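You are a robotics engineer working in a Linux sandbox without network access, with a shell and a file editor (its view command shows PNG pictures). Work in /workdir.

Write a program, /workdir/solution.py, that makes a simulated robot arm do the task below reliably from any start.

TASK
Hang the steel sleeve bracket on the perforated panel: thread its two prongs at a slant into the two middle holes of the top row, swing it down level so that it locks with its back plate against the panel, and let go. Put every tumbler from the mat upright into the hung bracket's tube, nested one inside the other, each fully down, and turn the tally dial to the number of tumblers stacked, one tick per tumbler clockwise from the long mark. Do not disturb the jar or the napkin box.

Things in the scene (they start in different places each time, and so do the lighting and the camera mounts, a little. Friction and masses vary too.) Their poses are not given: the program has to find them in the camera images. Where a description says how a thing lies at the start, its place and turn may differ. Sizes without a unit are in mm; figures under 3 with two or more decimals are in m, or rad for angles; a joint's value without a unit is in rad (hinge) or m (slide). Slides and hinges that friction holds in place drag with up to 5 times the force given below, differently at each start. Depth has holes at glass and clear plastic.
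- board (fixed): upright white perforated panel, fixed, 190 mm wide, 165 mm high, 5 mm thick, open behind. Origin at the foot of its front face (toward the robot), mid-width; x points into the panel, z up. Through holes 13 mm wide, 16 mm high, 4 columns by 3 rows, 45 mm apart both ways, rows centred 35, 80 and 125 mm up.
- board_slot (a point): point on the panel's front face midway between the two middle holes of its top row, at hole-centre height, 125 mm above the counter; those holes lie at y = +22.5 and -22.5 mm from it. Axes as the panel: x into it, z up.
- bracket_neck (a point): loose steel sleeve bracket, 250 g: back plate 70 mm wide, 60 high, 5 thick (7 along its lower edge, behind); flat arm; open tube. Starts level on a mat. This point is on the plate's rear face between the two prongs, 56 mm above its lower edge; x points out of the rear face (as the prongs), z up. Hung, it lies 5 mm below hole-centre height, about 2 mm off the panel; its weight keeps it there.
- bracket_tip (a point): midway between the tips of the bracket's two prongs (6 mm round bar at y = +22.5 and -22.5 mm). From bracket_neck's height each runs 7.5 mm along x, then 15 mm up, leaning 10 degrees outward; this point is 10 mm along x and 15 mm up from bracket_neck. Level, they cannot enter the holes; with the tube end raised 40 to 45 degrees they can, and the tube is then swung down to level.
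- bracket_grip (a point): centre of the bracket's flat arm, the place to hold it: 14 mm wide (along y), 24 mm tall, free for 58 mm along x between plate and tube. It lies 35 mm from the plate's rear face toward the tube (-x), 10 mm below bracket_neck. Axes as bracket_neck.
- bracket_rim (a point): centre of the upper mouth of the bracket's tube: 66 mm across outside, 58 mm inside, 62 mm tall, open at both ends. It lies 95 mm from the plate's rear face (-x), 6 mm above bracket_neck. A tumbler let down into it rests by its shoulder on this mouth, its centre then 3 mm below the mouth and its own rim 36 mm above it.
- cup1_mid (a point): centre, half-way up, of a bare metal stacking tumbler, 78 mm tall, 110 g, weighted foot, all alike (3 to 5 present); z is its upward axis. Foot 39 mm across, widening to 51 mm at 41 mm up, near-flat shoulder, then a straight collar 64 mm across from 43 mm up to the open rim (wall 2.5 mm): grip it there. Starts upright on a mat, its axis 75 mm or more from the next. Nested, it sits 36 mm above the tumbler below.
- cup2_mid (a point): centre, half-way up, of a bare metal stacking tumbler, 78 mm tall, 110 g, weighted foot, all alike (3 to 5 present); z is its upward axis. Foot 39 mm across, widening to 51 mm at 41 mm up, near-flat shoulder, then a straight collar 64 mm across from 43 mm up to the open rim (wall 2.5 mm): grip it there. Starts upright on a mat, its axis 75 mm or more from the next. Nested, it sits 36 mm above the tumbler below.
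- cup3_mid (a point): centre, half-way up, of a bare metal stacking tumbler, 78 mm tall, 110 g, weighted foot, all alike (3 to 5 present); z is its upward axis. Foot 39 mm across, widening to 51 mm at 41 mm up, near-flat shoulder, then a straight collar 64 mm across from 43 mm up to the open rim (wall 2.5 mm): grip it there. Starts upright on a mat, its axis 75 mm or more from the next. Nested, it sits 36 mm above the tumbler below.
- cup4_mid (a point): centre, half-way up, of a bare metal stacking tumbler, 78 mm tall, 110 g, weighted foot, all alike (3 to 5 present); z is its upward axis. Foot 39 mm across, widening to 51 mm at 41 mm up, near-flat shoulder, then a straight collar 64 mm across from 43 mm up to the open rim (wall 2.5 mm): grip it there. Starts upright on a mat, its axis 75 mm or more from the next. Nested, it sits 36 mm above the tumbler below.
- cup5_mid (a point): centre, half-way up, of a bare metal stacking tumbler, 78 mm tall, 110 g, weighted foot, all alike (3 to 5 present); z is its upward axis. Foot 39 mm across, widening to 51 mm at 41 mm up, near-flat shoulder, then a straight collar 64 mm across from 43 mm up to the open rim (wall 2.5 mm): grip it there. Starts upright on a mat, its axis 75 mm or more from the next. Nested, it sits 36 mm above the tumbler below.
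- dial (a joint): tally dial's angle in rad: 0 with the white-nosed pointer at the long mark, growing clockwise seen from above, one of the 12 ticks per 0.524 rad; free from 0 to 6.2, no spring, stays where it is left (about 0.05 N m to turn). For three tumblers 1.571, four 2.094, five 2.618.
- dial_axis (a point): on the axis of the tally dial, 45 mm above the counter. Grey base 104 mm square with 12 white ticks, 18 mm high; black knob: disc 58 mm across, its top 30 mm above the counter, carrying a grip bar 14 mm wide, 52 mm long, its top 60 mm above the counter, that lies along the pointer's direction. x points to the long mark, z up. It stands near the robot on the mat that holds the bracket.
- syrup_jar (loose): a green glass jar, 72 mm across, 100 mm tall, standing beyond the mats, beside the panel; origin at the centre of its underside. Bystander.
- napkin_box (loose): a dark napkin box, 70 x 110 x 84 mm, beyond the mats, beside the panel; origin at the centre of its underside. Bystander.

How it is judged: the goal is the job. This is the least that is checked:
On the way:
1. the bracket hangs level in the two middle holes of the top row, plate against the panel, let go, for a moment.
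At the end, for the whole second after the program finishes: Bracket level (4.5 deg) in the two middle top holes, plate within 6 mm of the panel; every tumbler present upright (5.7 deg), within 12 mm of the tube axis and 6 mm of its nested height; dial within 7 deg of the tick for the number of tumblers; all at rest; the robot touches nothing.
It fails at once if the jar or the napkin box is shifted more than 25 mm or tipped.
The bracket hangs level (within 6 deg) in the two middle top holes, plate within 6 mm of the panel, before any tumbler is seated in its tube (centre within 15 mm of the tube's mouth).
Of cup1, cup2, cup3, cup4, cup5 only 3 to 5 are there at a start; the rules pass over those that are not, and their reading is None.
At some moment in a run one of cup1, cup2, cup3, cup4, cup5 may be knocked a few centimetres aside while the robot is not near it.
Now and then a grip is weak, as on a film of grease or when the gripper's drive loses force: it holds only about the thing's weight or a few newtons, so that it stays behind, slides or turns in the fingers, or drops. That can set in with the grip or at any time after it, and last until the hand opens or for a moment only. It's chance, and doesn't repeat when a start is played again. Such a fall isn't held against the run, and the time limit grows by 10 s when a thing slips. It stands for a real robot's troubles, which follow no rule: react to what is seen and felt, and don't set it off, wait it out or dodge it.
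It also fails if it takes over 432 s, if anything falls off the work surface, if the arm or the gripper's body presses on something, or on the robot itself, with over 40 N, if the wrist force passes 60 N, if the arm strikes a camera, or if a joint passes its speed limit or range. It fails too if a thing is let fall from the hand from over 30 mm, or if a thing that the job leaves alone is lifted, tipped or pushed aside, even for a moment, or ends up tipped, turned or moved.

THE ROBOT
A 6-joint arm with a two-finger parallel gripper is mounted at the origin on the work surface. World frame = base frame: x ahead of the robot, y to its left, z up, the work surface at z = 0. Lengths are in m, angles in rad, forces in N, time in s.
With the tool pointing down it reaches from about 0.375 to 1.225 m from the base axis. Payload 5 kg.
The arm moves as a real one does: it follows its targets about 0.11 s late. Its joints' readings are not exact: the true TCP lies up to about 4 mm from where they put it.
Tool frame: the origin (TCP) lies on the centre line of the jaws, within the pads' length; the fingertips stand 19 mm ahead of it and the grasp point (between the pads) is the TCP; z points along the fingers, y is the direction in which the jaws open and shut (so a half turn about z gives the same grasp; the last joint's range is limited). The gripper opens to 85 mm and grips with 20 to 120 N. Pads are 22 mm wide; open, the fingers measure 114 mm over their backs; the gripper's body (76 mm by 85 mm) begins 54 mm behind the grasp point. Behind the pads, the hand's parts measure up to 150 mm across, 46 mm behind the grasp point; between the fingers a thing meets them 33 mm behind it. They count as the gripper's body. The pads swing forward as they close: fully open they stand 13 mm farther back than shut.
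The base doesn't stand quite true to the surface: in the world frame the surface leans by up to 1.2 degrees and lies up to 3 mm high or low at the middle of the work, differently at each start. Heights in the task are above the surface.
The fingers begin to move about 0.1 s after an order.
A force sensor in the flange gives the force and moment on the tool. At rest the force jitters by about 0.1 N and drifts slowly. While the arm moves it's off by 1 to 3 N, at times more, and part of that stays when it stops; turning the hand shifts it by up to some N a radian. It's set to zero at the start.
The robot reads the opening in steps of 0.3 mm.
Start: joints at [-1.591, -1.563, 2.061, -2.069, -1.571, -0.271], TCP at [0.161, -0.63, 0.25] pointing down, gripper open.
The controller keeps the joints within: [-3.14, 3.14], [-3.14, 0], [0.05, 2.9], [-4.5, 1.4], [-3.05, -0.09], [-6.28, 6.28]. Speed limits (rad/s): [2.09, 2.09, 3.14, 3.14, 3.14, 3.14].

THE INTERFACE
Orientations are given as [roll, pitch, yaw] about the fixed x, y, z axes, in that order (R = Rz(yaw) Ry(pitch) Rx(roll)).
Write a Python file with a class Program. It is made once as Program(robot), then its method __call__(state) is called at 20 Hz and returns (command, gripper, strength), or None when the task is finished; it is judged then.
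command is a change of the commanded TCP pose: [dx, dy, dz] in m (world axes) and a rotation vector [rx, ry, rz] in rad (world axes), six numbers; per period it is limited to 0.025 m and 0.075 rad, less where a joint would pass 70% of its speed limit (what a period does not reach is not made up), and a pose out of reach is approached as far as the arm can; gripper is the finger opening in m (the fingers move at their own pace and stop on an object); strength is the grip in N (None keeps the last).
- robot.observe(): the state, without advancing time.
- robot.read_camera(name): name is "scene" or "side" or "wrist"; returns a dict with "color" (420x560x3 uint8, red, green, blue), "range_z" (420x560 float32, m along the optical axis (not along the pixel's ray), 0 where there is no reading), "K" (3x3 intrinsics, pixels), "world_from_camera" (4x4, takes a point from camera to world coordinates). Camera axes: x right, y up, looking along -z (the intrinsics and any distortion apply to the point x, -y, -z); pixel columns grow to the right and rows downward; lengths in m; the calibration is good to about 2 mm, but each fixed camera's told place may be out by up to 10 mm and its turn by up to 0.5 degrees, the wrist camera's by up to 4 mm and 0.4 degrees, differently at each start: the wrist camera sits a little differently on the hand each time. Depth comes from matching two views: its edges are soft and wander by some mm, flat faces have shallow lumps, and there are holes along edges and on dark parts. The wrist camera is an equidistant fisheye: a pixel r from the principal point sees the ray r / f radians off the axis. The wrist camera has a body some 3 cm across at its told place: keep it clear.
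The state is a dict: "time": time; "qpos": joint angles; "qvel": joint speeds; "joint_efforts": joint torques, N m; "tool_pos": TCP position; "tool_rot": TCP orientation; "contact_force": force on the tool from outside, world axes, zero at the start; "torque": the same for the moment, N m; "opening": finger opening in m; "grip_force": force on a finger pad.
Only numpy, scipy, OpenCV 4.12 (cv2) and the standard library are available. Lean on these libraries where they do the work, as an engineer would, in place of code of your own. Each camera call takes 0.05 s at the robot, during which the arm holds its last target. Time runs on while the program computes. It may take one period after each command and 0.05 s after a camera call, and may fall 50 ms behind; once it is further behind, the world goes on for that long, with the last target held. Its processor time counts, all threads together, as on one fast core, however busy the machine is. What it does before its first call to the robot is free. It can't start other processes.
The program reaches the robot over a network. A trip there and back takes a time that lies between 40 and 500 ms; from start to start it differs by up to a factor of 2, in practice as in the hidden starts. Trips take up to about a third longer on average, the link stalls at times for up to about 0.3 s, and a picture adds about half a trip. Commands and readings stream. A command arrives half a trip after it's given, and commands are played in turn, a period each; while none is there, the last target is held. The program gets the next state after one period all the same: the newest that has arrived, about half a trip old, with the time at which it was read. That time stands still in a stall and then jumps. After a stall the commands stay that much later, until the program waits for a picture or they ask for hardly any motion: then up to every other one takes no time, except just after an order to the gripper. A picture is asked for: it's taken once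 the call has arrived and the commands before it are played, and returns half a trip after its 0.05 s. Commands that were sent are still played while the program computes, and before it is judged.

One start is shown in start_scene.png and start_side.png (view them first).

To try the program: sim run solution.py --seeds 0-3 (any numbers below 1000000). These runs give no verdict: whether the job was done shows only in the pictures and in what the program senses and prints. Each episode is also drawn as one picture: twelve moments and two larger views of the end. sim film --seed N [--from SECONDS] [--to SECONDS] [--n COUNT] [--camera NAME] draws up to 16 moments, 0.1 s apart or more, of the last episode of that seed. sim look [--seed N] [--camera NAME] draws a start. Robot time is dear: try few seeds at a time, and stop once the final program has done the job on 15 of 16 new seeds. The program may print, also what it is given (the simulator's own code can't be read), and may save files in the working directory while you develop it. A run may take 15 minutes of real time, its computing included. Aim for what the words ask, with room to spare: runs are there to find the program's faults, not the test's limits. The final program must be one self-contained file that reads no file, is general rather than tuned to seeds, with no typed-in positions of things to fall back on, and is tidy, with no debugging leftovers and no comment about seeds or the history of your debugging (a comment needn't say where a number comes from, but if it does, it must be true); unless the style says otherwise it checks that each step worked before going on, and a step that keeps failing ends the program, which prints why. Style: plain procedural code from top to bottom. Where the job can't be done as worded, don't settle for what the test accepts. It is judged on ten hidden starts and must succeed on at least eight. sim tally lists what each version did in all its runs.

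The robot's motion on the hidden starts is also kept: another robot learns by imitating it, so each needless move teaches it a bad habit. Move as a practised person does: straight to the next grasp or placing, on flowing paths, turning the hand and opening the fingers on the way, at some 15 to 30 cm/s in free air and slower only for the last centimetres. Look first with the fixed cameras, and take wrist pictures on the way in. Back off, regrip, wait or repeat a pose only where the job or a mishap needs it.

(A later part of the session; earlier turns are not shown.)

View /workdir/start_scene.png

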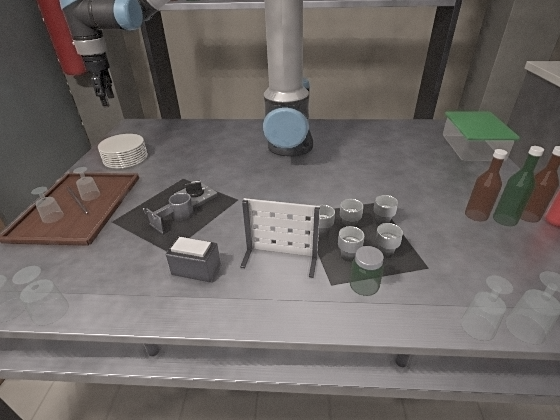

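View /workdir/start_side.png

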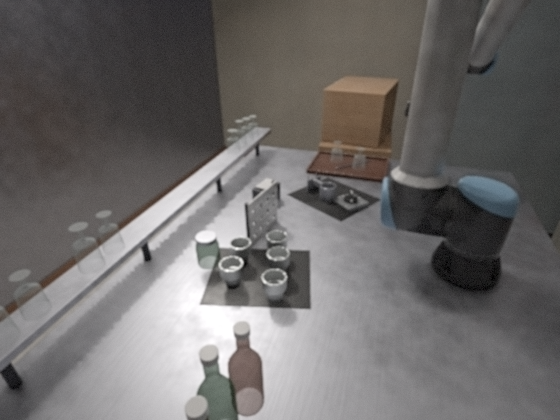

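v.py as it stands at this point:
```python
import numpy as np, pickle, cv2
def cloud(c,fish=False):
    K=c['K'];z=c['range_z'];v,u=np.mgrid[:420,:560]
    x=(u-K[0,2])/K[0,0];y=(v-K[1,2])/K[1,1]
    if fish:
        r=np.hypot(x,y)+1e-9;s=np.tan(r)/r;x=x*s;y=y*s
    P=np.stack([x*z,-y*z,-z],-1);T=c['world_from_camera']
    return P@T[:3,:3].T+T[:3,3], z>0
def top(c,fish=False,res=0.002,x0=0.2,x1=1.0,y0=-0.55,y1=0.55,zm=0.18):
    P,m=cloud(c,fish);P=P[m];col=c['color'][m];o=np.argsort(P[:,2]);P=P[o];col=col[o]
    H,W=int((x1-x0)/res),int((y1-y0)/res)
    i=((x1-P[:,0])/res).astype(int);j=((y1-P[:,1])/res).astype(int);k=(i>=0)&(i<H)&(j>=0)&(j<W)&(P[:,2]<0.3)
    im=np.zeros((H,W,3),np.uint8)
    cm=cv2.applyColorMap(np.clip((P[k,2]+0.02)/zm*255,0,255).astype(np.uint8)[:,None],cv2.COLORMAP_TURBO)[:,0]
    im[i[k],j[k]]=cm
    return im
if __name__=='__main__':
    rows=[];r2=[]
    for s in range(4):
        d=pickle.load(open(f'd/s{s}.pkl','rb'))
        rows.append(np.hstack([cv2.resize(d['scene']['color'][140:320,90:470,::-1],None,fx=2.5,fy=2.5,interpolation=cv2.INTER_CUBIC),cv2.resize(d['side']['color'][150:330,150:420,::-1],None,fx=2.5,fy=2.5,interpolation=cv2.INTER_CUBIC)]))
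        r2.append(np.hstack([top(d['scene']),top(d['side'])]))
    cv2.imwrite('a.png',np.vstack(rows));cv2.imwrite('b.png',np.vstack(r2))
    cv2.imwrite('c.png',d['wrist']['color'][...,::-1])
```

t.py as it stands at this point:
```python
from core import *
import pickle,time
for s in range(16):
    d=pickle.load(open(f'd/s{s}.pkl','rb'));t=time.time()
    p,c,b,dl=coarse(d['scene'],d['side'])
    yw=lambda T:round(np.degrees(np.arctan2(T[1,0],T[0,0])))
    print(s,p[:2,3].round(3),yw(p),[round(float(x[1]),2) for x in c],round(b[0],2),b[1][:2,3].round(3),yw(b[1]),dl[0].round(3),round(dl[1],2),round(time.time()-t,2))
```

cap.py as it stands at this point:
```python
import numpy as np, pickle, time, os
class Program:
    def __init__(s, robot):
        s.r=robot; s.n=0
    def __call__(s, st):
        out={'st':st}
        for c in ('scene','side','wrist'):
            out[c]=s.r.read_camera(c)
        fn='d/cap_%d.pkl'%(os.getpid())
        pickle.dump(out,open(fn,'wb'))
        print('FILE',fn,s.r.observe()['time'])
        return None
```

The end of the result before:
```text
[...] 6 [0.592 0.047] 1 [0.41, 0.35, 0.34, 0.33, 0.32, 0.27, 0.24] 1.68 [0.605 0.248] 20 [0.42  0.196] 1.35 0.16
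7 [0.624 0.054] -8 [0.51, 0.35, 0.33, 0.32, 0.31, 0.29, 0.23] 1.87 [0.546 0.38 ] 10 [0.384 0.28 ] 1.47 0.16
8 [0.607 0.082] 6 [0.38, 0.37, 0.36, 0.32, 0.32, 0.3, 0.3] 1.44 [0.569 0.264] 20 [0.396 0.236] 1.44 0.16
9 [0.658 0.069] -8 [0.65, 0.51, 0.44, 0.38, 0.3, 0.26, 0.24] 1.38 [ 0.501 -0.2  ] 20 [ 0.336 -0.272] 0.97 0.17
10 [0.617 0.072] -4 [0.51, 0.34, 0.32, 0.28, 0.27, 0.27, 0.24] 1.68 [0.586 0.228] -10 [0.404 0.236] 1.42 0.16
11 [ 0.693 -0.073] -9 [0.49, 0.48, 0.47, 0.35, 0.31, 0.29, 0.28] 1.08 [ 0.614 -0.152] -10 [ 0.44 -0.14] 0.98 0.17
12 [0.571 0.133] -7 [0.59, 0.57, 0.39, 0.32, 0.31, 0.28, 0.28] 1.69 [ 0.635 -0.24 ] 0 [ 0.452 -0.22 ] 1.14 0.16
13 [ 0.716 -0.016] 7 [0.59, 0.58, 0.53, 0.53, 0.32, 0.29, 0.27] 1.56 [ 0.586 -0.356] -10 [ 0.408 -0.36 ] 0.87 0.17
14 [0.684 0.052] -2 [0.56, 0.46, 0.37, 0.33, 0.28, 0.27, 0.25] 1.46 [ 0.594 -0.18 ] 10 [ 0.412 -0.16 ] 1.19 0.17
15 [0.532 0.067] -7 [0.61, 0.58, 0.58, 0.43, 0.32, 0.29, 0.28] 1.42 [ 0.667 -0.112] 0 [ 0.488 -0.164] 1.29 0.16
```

```bash
cd /workdir; cat > ex_tail.py <<'E'
import pickle,os
def job(r,st):
    arm=SimpleNamespace(T=pose(st['tool_pos'],*st['tool_rot']),grip=0.085,st=st)
    out={'st':st}
    for c in ('scene','side','wrist'):out[c]=r.read_camera(c)
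    panel,cups,(_,br),(dl,_)=coarse(out['scene'],out['side']);out['coarse']=(panel,cups,br,dl)
    G=pose([-0.035,0,-0.01],np.pi,-np.radians(25))
    def snap(n):
        yield from hold(arm,4)
        out[n]=r.read_camera('wrist');yield from hold(arm,1);out[n]['st']=arm.st;print(n,arm.st['time'],(arm.st['tool_pos']-arm.T[:3,3]).round(5),arm.st['contact_force'].round(2))
    L=br@G@pose([0,0,-0.14]);V=L.copy();V[2,3]=0.28
    yield from glide(arm,[(V,0.28),(L,0.2)]);yield from snap('br')
    L=panel@pose([-0.06,0,0.16])@G;V2=L.copy();V2[2,3]=0.28
    yield from glide(arm,[(V,0.28),(V2,0.28),(L,0.2)]);yield from snap('pan')
    c=cups[0][0];L=pose([c[0]-0.02,c[1],0.22],np.pi)
    V=L.copy();V[2,3]=0.28
    yield from glide(arm,[(V2,0.28),(V,0.28),(L,0.2)]);yield from snap('cup')
    L=pose([dl[0]-0.02,dl[1],0.15],np.pi);V2=L.copy();V2[2,3]=0.28
    yield from glide(arm,[(V,0.28),(V2,0.28),(L,0.2)]);yield from snap('dial')
    fn='d/cap_%d.pkl'%os.getpid();pickle.dump(out,open(fn,'wb'));print('FILE',fn)
class Program:
    def __init__(s,r):s.r=r;s.g=None
    def __call__(s,st):
        try:
            if s.g is None:s.g=job(s.r,st);return next(s.g)
            return s.g.send(st)
        except StopIteration:return None
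E
cat core.py ex_tail.py > ex.py; sim run ex.py --seeds 0-2 | tee log | awk '/^seed/{s=$2; sub(":","",s)} /FILE/{system("mv "$2" d/e"s".pkl")}'; cat log
cat > t.py <<'E'
from v import *
ims=[]
for s in range(3):
    d=pickle.load(open(f'd/e{s}.pkl','rb'))
    ims.append(np.hstack([d[k]['color'][...,::-1] for k in('br','pan','cup','dial')]))
    row=[]
    for k in('br','pan','cup','dial'):
        P,m=cloud(d[k],True);im=cv2.applyColorMap(np.clip((P[...,2]+.01)/0.18*255,0,255).astype(np.uint8),cv2.COLORMAP_TURBO);im[~m]=0;row.append(im)
    if s<2:ims.append(np.hstack(row))
cv2.imwrite('a.png',np.vstack(ims))
E
python3 t.py
```

View /workdir/a.png

```text
seed 0: ran (20.95 s, 0.17 s of it while the program computed)
  peaks (forces smoothed over 0.04 s; joint_speed as a share of its limit): {'wrist_N': 2.86, 'joint_speed': 0.66}
  printed:
    br 7.1917 [-0.e+00 -1.e-05 -1.e-05] [-10.94  -7.29  -3.39]
    pan 11.2 [ 1.e-05 -0.e+00  0.e+00] [-9.79 -4.91 -3.43]
    cup 14.2333 [-0. -0.  0.] [-11.83  -5.77   0.82]
    dial 19.2083 [-0. -0. -0.] [-11.48  -6.2    0.02]
    FILE d/cap_3347.pkl
seed 1: ran (20.52 s, 0.17 s of it while the program computed)
  peaks (forces smoothed over 0.04 s; joint_speed as a share of its limit): {'wrist_N': 2.63, 'joint_speed': 0.42}
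  printed:
    br 7.625 [-0.e+00  1.e-05  0.e+00] [-1.    9.45  2.66]
    pan 11.375 [-0.  0.  0.] [0.3  8.5  2.67]
    cup 14.5 [ 1.e-05 -0.e+00  0.e+00] [2.33 8.98 0.35]
    dial 18.6167 [-0.e+00  0.e+00 -1.e-05] [2.79 8.65 0.48]
    FILE d/cap_3346.pkl
seed 2: ran (19.6 s, 0.17 s of it while the program computed)
  peaks (forces smoothed over 0.04 s; joint_speed as a share of its limit): {'wrist_N': 2.38, 'joint_speed': 0.41}
  printed:
    br 6.9333 [-0.e+00 -1.e-05 -0.e+00] [-1.02  2.8   1.26]
    pan 10.2417 [-1.e-05 -0.e+00  0.e+00] [-1.07  2.88  0.95]
    cup 13.475 [-1.e-05  1.e-05 -0.e+00] [-0.37  2.86  0.21]
    dial 17.9333 [-1.e-05 -0.e+00 -0.e+00] [-0.72  2.92  0.69]
    FILE d/cap_3348.pkl
seed 0 drawn, picture: /workdir/pics/film_19_0.png
seed 1 drawn, picture: /workdir/pics/film_19_1.png
seed 2 drawn, picture: /workdir/pics/film_19_2.png
3 run
```

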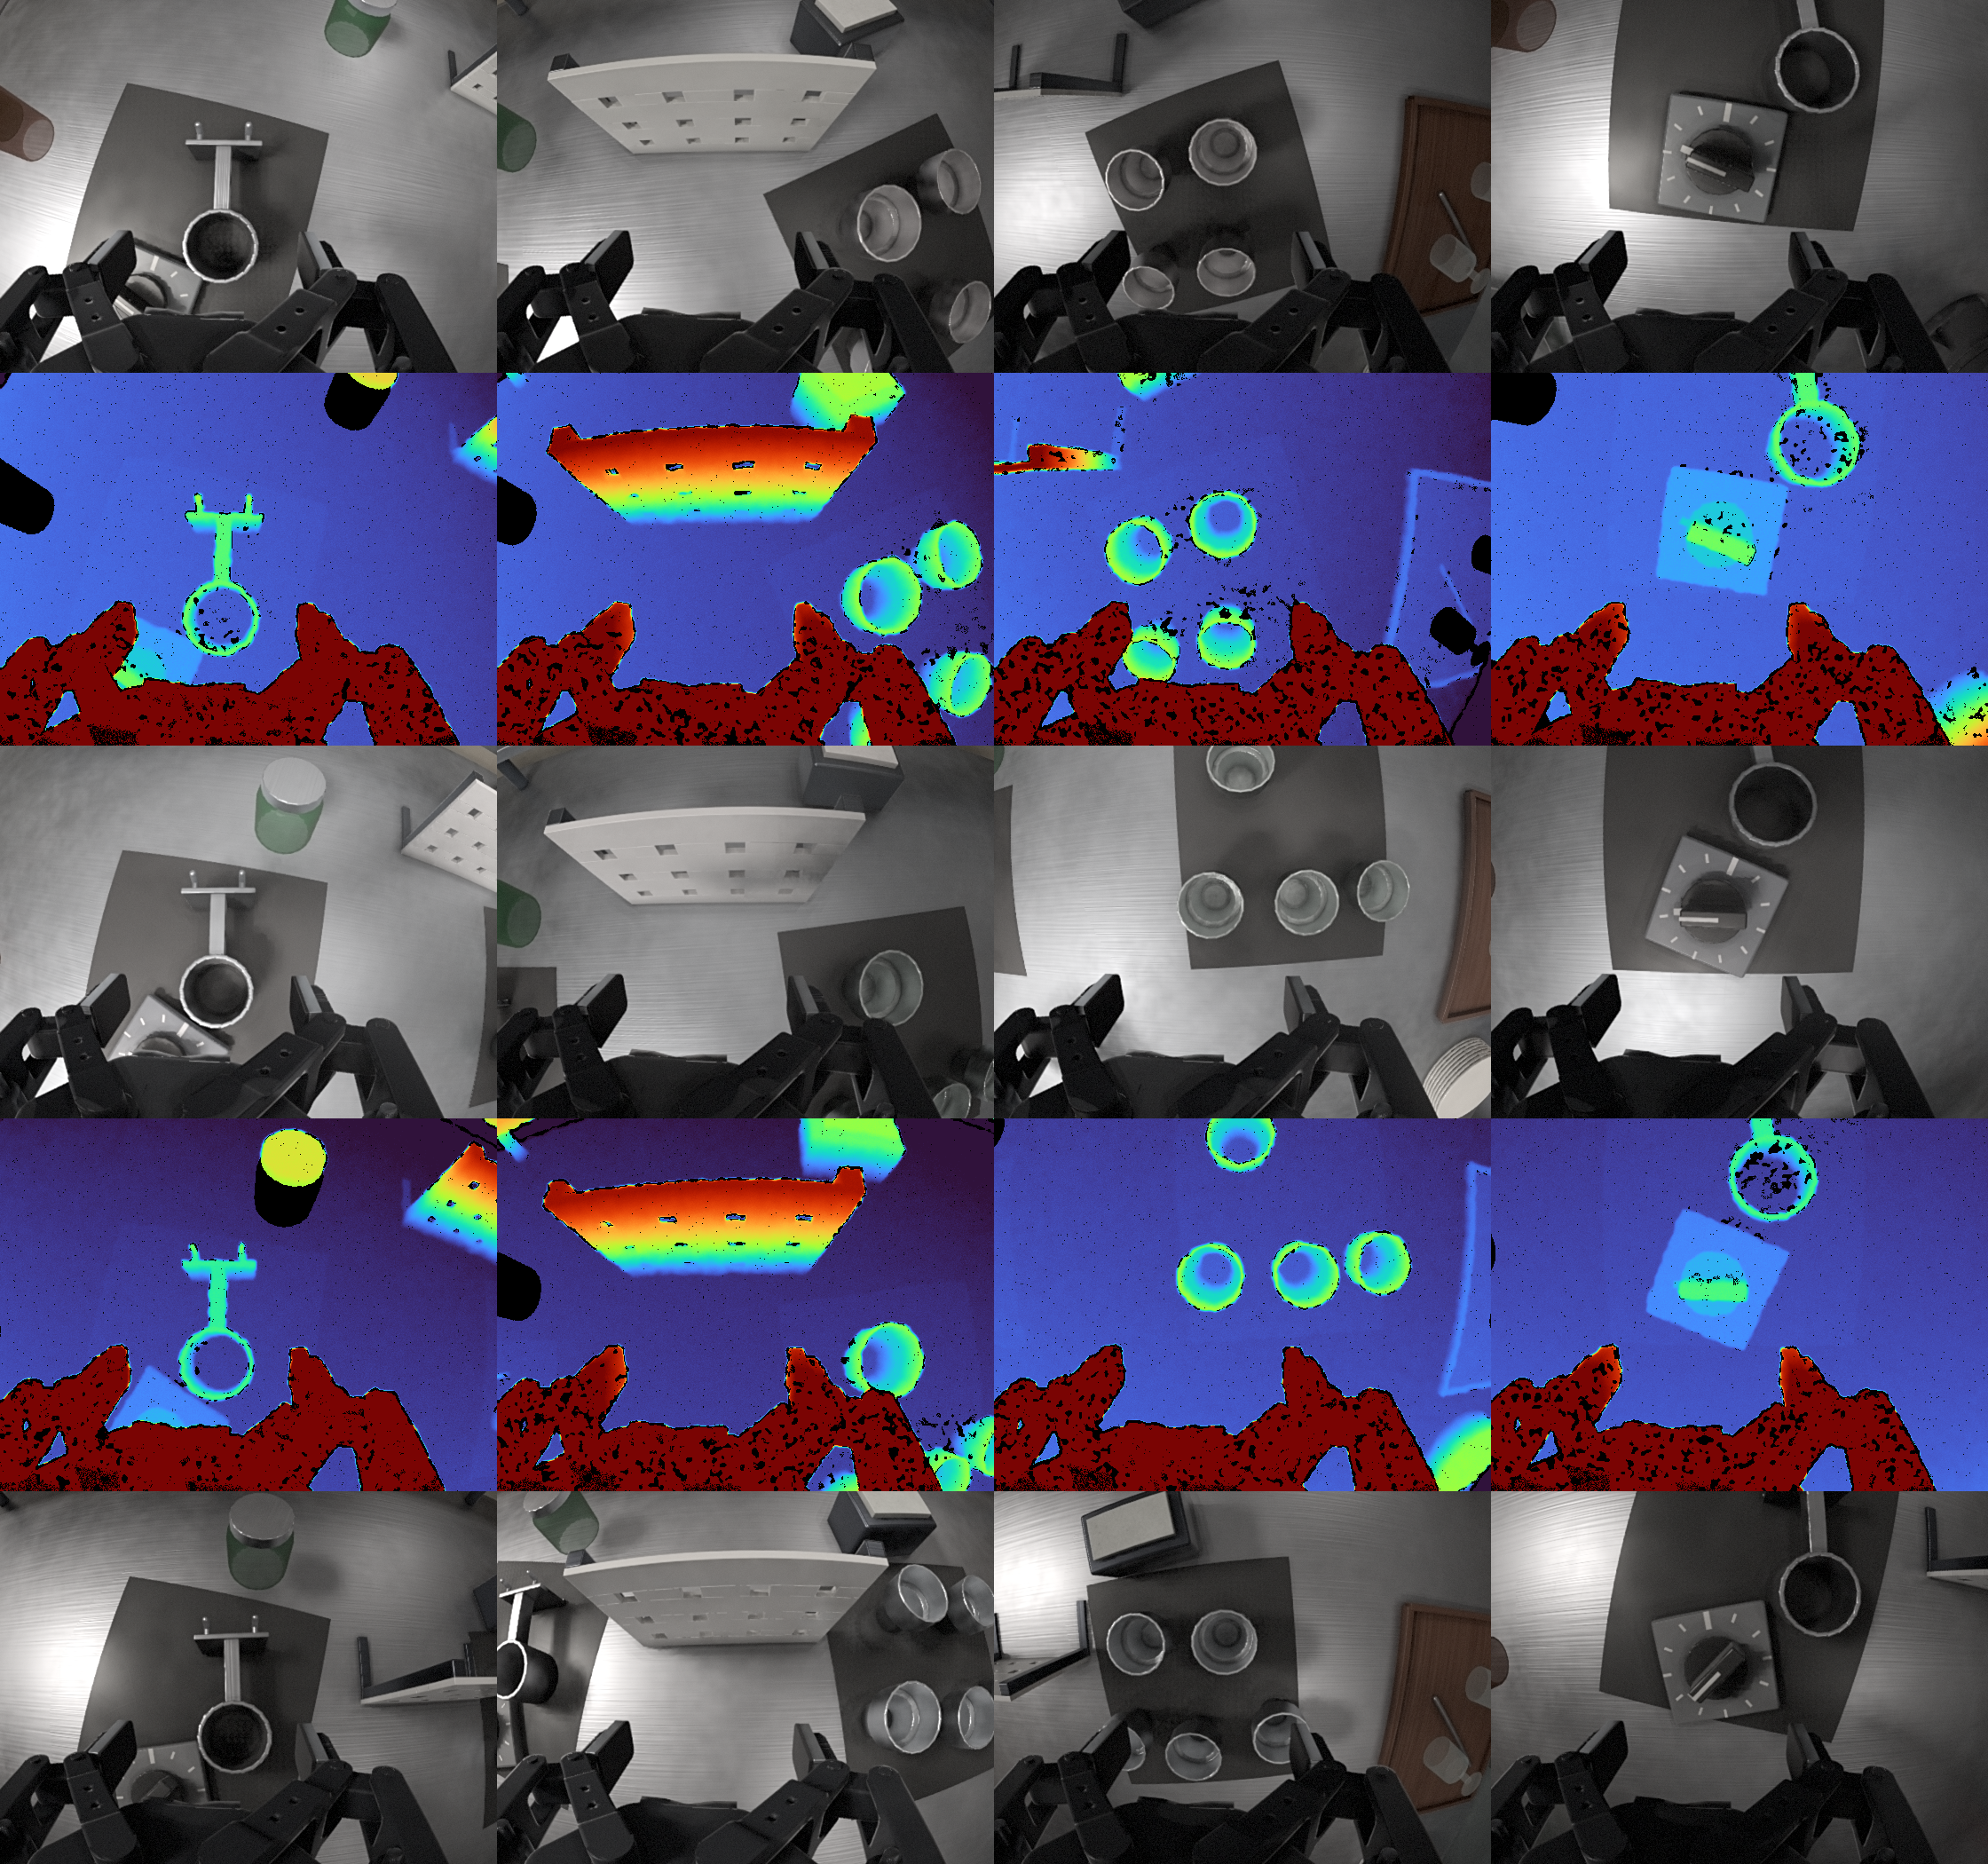

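```bash
cd /workdir; cat > t.py <<'E'
from v import *
ims=[]
for s in range(3):
    d=pickle.load(open(f'd/e{s}.pkl','rb'))
    ims.append(cv2.resize(np.hstack([d['pan']['color'][50:190,40:440,::-1],d['br']['color'][120:260,180:330,::-1]]),None,fx=3.2,fy=3.2,interpolation=cv2.INTER_CUBIC))
row=[]
for s,k in((0,'br'),(1,'cup'),(2,'dial')):
    d=pickle.load(open(f'd/e{s}.pkl','rb'))
    P,m=cloud(d[k],True);Q=P[m&(abs(P[...,2])<0.03)];w=np.ones(len(Q),bool)
    for t in (0.02,0.01,0.005,0.003,0.002):
        A=np.c_[Q[:,:2],np.ones(len(Q))];p=np.linalg.lstsq(A[w],Q[w,2],rcond=None)[0];w=abs(Q[:,2]-A@p)<t
    R=P[...,2]-P[...,:2]@p[:2]-p[2]
    im=cv2.applyColorMap(np.clip(128+R*3e4,0,255).astype(np.uint8),cv2.COLORMAP_TURBO);im[~m]=0;row.append(im)
ims.append(np.hstack(row+[np.zeros((420,80,3),np.uint8)]))
cv2.imwrite('a.png',np.vstack(ims))
for s in range(3):
    d=pickle.load(open(f'd/e{s}.pkl','rb'))
    for k in('br','pan','cup','dial'):
        P,m=cloud(d[k],True);Q=P[m&(abs(P[...,2])<0.03)];w=np.ones(len(Q),bool)
        for t in (0.02,0.01,0.005,0.003,0.002):
            A=np.c_[Q[:,0]-.55,Q[:,1],np.ones(len(Q))];p=np.linalg.lstsq(A[w],Q[w,2],rcond=None)[0];w=abs(Q[:,2]-A@p)<t
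        print(s,k,np.degrees(p[:2]).round(2),(p[2]*1e3).round(1))
E
python3 t.py
```

View /workdir/a.png

```text
0 br [-0.72  1.11] 0.5
0 pan [-0.37  1.42] 5.9
0 cup [-0.39  1.39] 11.1
0 dial [-0.46  0.99] 2.0
1 br [-1.6  0.3] -1.8
1 pan [-1.41  0.49] 1.4
1 cup [-1.17  0.48] 3.0
1 dial [-1.44  0.2 ] -1.1
2 br [-0.29  1.05] -4.7
2 pan [-0.08  1.27] -3.5
2 cup [-0.06  1.07] 0.0
2 dial [-0.15  0.78] -2.2
```

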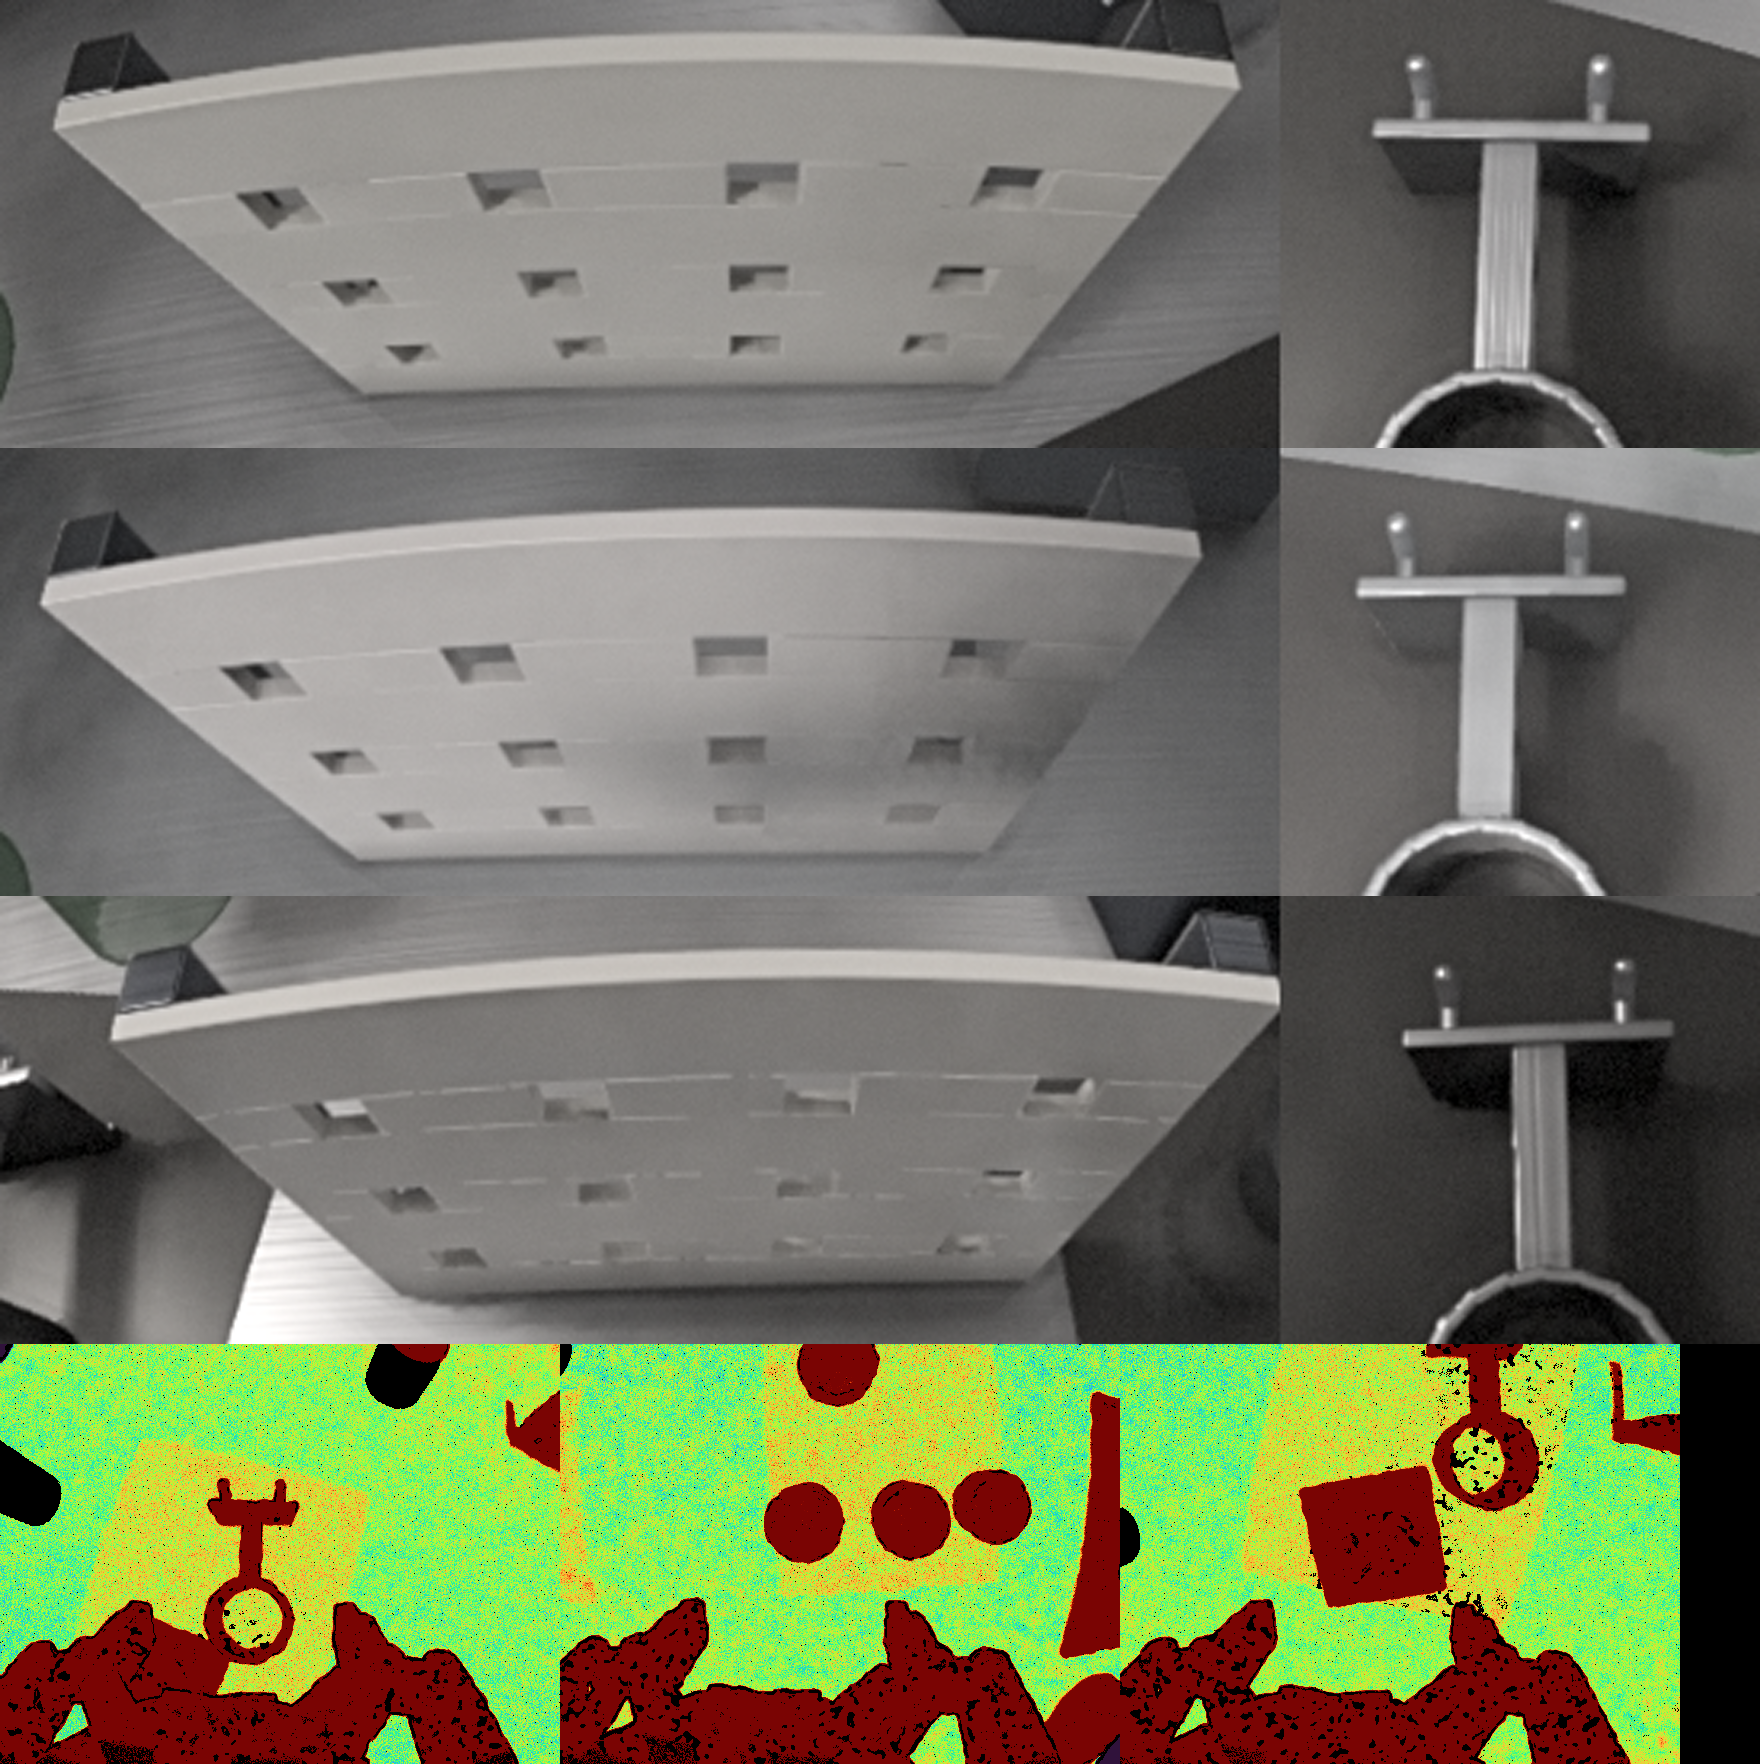

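```bash
cd /workdir; cat > per.py <<'E'
from types import SimpleNamespace
import cv2
import numpy as np
from scipy import ndimage
from scipy.optimize import least_squares
from scipy.spatial.transform import Rotation
MM=0.001
inv=np.linalg.inv
def pose(p=(0,0,0), roll=0., pitch=0., yaw=0.):
    T=np.eye(4); T[:3,:3]=Rotation.from_euler('xyz',[roll,pitch,yaw]).as_matrix(); T[:3,3]=p; return T
def apply(T,p): return np.asarray(p)@T[:3,:3].T+T[:3,3]
def twist(x):
    T=np.eye(4);T[:3,:3]=cv2.Rodrigues(np.array(x[3:6],float))[0];T[:3,3]=x[:3];return T
def make_view(shot,T,scale=1.):
    K=shot['K'];z=shot['range_z']*scale;v,u=np.mgrid[:420,:560]
    x=(u-K[0,2])/K[0,0];y=(v-K[1,2])/K[1,1]
    r=np.hypot(x,y)+1e-9;s=np.tan(r)/r
    P=apply(T,np.stack([x*s*z,-y*s*z,-z],-1))
    k=np.ones((3,3),np.uint8)
    solid=(z>0)&(cv2.dilate(z,k)-cv2.erode(z,k)<0.04*z)
    return SimpleNamespace(T=T,K=K,z=z,grid=P,solid=solid,points=P[solid],gray=cv2.GaussianBlur(shot['color'].astype(np.float32).mean(2),(0,0),0.7),color=shot['color'])
def project(view,p):
    c=(p-view.T[:3,3])@view.T[:3,:3];r=np.hypot(c[...,0],c[...,1])+1e-12;s=np.arctan2(r,-c[...,2])/r
    return np.stack([view.K[0,2]+view.K[0,0]*s*c[...,0],view.K[1,2]-view.K[1,1]*s*c[...,1]],-1),-c[...,2]
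def sample(img,uv):
    return ndimage.map_coordinates(img,[uv[...,1],uv[...,0]],order=1,mode='nearest')
def box(p,lo,hi):
    d=np.maximum(np.array(lo)*MM-p,p-np.array(hi)*MM)
    return np.linalg.norm(np.maximum(d,0),axis=-1)+np.minimum(d.max(-1),0)
def ring(r,z,r0,r1,z0,z1):
    return box(np.stack([r,z],-1),(r0,z0),(r1,z1))
def rod(p,a,b,r):
    a,b=np.array(a)*MM,np.array(b)*MM;t=np.clip((p-a)@(b-a)/((b-a)@(b-a)),0,1)
    return np.linalg.norm(p-a-t[:,None]*(b-a),axis=-1)-r*MM
def lines(*chains,step=2.):
    P=[];D=[]
    for c in chains:
        c=np.array(c,float)
        for a,b in zip(c[:-1],c[1:]):
            L=np.linalg.norm(b-a);n=max(1,int((L-2)/step));f=(1+(np.arange(n)+.5)/n*(L-2))/L
            P.append(a+f[:,None]*(b-a));D.append(np.tile((b-a)/L,(n,1)))
    return np.vstack(P)*MM,np.vstack(D)
def mirror(p):
    q=p.copy();q[:,1]=abs(q[:,1]);return q
def pads_shape(p):return box(mirror(p),(-11,42.7,-25),(11,50,6))
PAD_EDGES=lines(*[[(11,s*49,6),(11,s*42.7,6),(-11,s*42.7,6),(-11,s*42.7,-12)] for s in(-1,1)],step=1)
def panel_shape(p):return box(p,(0,-95,-125),(5,95,40))
PANEL_EDGES=lines([(0,-95,-100),(0,-95,40),(0,95,40),(0,95,-100)],[(5,-78,40),(5,78,40)],
  *[[(0,y-6.5,z-8),(0,y-6.5,z+8),(0,y+6.5,z+8),(0,y+6.5,z-8),(0,y-6.5,z-8)] for y in(-67.5,-22.5,22.5,67.5) for z in (0,-45)],step=3)
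def bracket_shape(p):
    p=mirror(p)
    return np.min([box(p,(-5,-35,-56),(0,35,4)),box(p,(-64,-7,-22),(-5,7,2)),ring(np.hypot(p[:,0]+0.095,p[:,1]),p[:,2],29,33,-56,6),rod(p,(0,22.5,0),(7.5,22.5,0),3),rod(p,(7.5,22.5,0),(10.1,22.5,14.8),3)],0)
BRACKET_EDGES=lines([(-5,8,4),(-5,35,4),(0,35,4),(0,-35,4),(-5,-35,4),(-5,-8,4)],[(-6,7,2),(-60,7,2)],[(-6,-7,2),(-60,-7,2)],step=1.5)
def find_edges(view,T,edges,reach):
    p=apply(T,edges[0]);uv,z=project(view,p);t=project(view,apply(T,edges[0]+MM*edges[1]))[0]-uv;t/=np.linalg.norm(t,axis=1)[:,None]+1e-9
    n=t[:,::-1]*[1,-1];s=np.arange(-reach-1,reach+1.01,.25)
    prof=sample(view.gray,uv[:,None,None]+s[None,:,None,None]*n[:,None,None]+np.arange(-1,2)[None,None,:,None]*t[:,None,None]).mean(2)
    g=abs(prof[:,4:]-prof[:,:-4]);s=s[2:-2]
    peak=(g>=np.roll(g,1,1))&(g>=np.roll(g,-1,1));peak[:,[0,-1]]=False
    sc=np.sqrt(g)*peak*np.exp(-0.5*(s/reach)**2);k=sc.argmax(1);st=(g*peak)[np.arange(len(k)),k]
    seen=sample(cv2.erode(np.where(view.z>0,view.z,9).astype(np.float32),np.ones((5,5))),uv)
    ok=(st>2.5)&(seen>z-0.02)&(uv>4).all(1)&(uv<[555,415]).all(1)
    return edges[0][ok],(uv+s[k][:,None]*n)[ok],n[ok],np.minimum(st[ok]/8,1)
def fit(view,T0,shape,edges=None,slack=(.02,.02,.02,.01,.01,.3),gates=(.012,.006,.003),sscale=1e-5,size=0.2):
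    near=view.points[np.linalg.norm(view.points-T0[:3,3],axis=1)<size];near=near[::max(1,len(near)//8000)]
    eye=view.T[:3,3];x=np.zeros(7);sig=np.r_[slack,sscale]
    def place(x,p):return apply(inv(T0@twist(x)),eye+(p-eye)*(1+x[6]))
    rounds=[(g,0) for g in gates]+([(gates[-1],r) for r in(6,4,2.5)] if edges is not None else [])
    for gate,reach in rounds:
        p=near[abs(shape(place(x,near)))<gate];cnt=len(p);p=p[::max(1,len(p)//400)]
        if reach:e,uv,n,w=find_edges(view,T0@twist(x),edges,reach)
        def res(y):
            x=y*sig
            r=[shape(place(x,p))/(gate/3)]
            if reach:r.append(((project(view,apply(T0@twist(x),e))[0]-uv)*n).sum(1)*w/(reach/5))
            r=np.concatenate(r)
            return np.r_[np.sign(r)*np.sqrt(np.log1p(r*r)),y*3]
        x=least_squares(res,x/sig+1e-3,method='lm',max_nfev=60,xtol=1e-3,ftol=1e-3,diff_step=None).x*sig
    d=shape(place(x,p));info=dict(n=cnt,rms=round(d.std()*1e3,2),scale=round(x[6]*100,2))
    if edges is not None:
        r=((project(view,apply(T0@twist(x),e))[0]-uv)*n).sum(1);info['e']=(len(r),round(np.median(abs(r)),2))
    return T0@twist(x),info
def draw(view,T,edges,z=3):
    im=cv2.resize(view.color[...,::-1],None,fx=z,fy=z,interpolation=cv2.INTER_CUBIC)
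    for u in project(view,apply(T,edges[0]))[0]:cv2.circle(im,(int((u[0]+.5)*z),int((u[1]+.5)*z)),1,(0,0,255),-1)
    return im
def show(T):return np.r_[T[:3,3]*1e3,Rotation.from_matrix(T[:3,:3]).as_euler('xyz',degrees=True)].round(2)
E
cat > t.py <<'E'
from per import *
import pickle,time
np.set_printoptions(suppress=True,linewidth=200)
ims=[]
for s in range(16):
    d=pickle.load(open(f'd/s{s}.pkl','rb'));st=d['st'];H=pose(st['tool_pos'],*st['tool_rot'])
    v=make_view(d['wrist'],inv(H)@d['wrist']['world_from_camera']);t=time.time()
    T,i=fit(v,np.eye(4),pads_shape,PAD_EDGES,slack=(.005,.005,.005,1e-5,1e-5,1e-5),gates=(.005,.002),sscale=0.02,size=0.06)
    print(s,show(T)[:3],i,round(time.time()-t,2))
for s in range(3):
    d=pickle.load(open(f'd/e{s}.pkl','rb'))
    v=make_view(d['pan'],d['pan']['world_from_camera']);t=time.time()
    T,i=fit(v,d['coarse'][0]@pose([0,0,.125]),panel_shape,PANEL_EDGES,slack=(.02,.02,.02,.03,.03,.2),gates=(.02,.008,.003),sscale=0.02)
    print(s,show(T),i,round(time.time()-t,2));a=draw(v,T,PANEL_EDGES)[120:600,100:1400]
    v=make_view(d['br'],d['br']['world_from_camera']);t=time.time()
    T,i=fit(v,d['coarse'][2],bracket_shape,slack=(.02,.02,.02,.03,.03,.2),gates=(.02,.008,.003));print(show(T))
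    T,i=fit(v,d['coarse'][2],bracket_shape,BRACKET_EDGES,slack=(.02,.02,.02,.03,.03,.2),gates=(.02,.008,.003))
    print(s,show(T),i,round(time.time()-t,2));ims.append(np.hstack([a,draw(v,T,BRACKET_EDGES)[350:830,500:1000]]))
cv2.imwrite('a.png',np.vstack(ims))
E
python3 t.py
```

View /workdir/a.png

```text
0 [-1.73  1.15 -6.94] {'n': 2193, 'rms': np.float64(0.44), 'scale': np.float64(0.88), 'e': (67, np.float64(0.67))} 0.04
1 [-1.02 -2.83 -7.81] {'n': 2148, 'rms': np.float64(0.49), 'scale': np.float64(-0.22), 'e': (63, np.float64(0.56))} 0.04
2 [-2.58  0.24 -5.69] {'n': 1936, 'rms': np.float64(0.46), 'scale': np.float64(0.01), 'e': (67, np.float64(1.06))} 0.03
3 [ 0.84 -0.04 -7.98] {'n': 2182, 'rms': np.float64(0.43), 'scale': np.float64(-0.28), 'e': (65, np.float64(0.53))} 0.04
4 [ 1.22 -0.21 -3.33] {'n': 2251, 'rms': np.float64(0.46), 'scale': np.float64(0.14), 'e': (55, np.float64(0.56))} 0.03
5 [ 3.32  0.64 -4.73] {'n': 2079, 'rms': np.float64(0.49), 'scale': np.float64(-0.38), 'e': (62, np.float64(0.95))} 0.04
6 [ 0.42  1.06 -9.04] {'n': 2221, 'rms': np.float64(0.47), 'scale': np.float64(-0.26), 'e': (61, np.float64(0.64))} 0.04
7 [ 0.35 -1.42 -7.51] {'n': 2366, 'rms': np.float64(0.48), 'scale': np.float64(-0.43), 'e': (63, np.float64(0.72))} 0.04
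8 [-0.47 -1.79 -7.01] {'n': 2173, 'rms': np.float64(0.54), 'scale': np.float64(0.01), 'e': (61, np.float64(0.89))} 0.04
9 [ 0.41  1.37 -7.45] {'n': 2688, 'rms': np.float64(0.48), 'scale': np.float64(0.39), 'e': (57, np.float64(0.83))} 0.04
10 [-1.78 -2.61 -4.95] {'n': 2191, 'rms': np.float64(0.49), 'scale': np.float64(0.03), 'e': (67, np.float64(0.96))} 0.04
11 [-2.55  0.73 -5.57] {'n': 2070, 'rms': np.float64(0.5), 'scale': np.float64(-0.24), 'e': (66, np.float64(0.67))} 0.03
12 [ 1.65 -0.59 -7.01] {'n': 2263, 'rms': np.float64(0.42), 'scale': np.float64(0.74), 'e': (76, np.float64(0.94))} 0.04
13 [ 0.32  1.58 -6.83] {'n': 2771, 'rms': np.float64(0.47), 'scale': np.float64(0.4), 'e': (62, np.float64(0.4))} 0.04
14 [-1.32  0.75 -7.12] {'n': 2224, 'rms': np.float64(0.45), 'scale': np.float64(0.61), 'e': (64, np.float64(1.03))} 0.04
15 [ 1.   -3.87 -7.46] {'n': 2187, 'rms': np.float64(0.44), 'scale': np.float64(0.3), 'e': (68, np.float64(0.48))} 0.05
0 [631.66 -83.03 125.6    1.41   0.47  -4.93] {'n': 2315, 'rms': np.float64(0.64), 'scale': np.float64(0.8), 'e': (311, np.float64(0.22))} 0.05
[467.27 312.57  62.73  -0.92   0.6   15.9 ]
0 [467.45 311.6   62.84  -0.61   0.57  15.27] {'n': 385, 'rms': np.float64(1.24), 'scale': np.float64(-0.0), 'e': (124, np.float64(1.14))} 0.14
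1 [706.08 -66.72 121.42   0.45   1.36  -3.43] {'n': 2458, 'rms': np.float64(0.64), 'scale': np.float64(0.14), 'e': (310, np.float64(0.24))} 0.05
[591.52 241.02  54.09  -0.9    1.36  16.12]
1 [591.56 240.46  54.09  -0.4    1.31  15.68] {'n': 443, 'rms': np.float64(1.2), 'scale': np.float64(-0.0), 'e': (89, np.float64(1.01))} 0.16
2 [551.02 -30.55 121.23   1.22  -0.     0.07] {'n': 2406, 'rms': np.float64(0.62), 'scale': np.float64(-0.35), 'e': (310, np.float64(0.24))} 0.04
[608.89 213.26  54.74   1.49   0.62  -5.94]
2 [608.86 212.    54.66   1.58   0.62  -5.08] {'n': 371, 'rms': np.float64(1.23), 'scale': np.float64(-0.0), 'e': (115, np.float64(0.95))} 0.18
```

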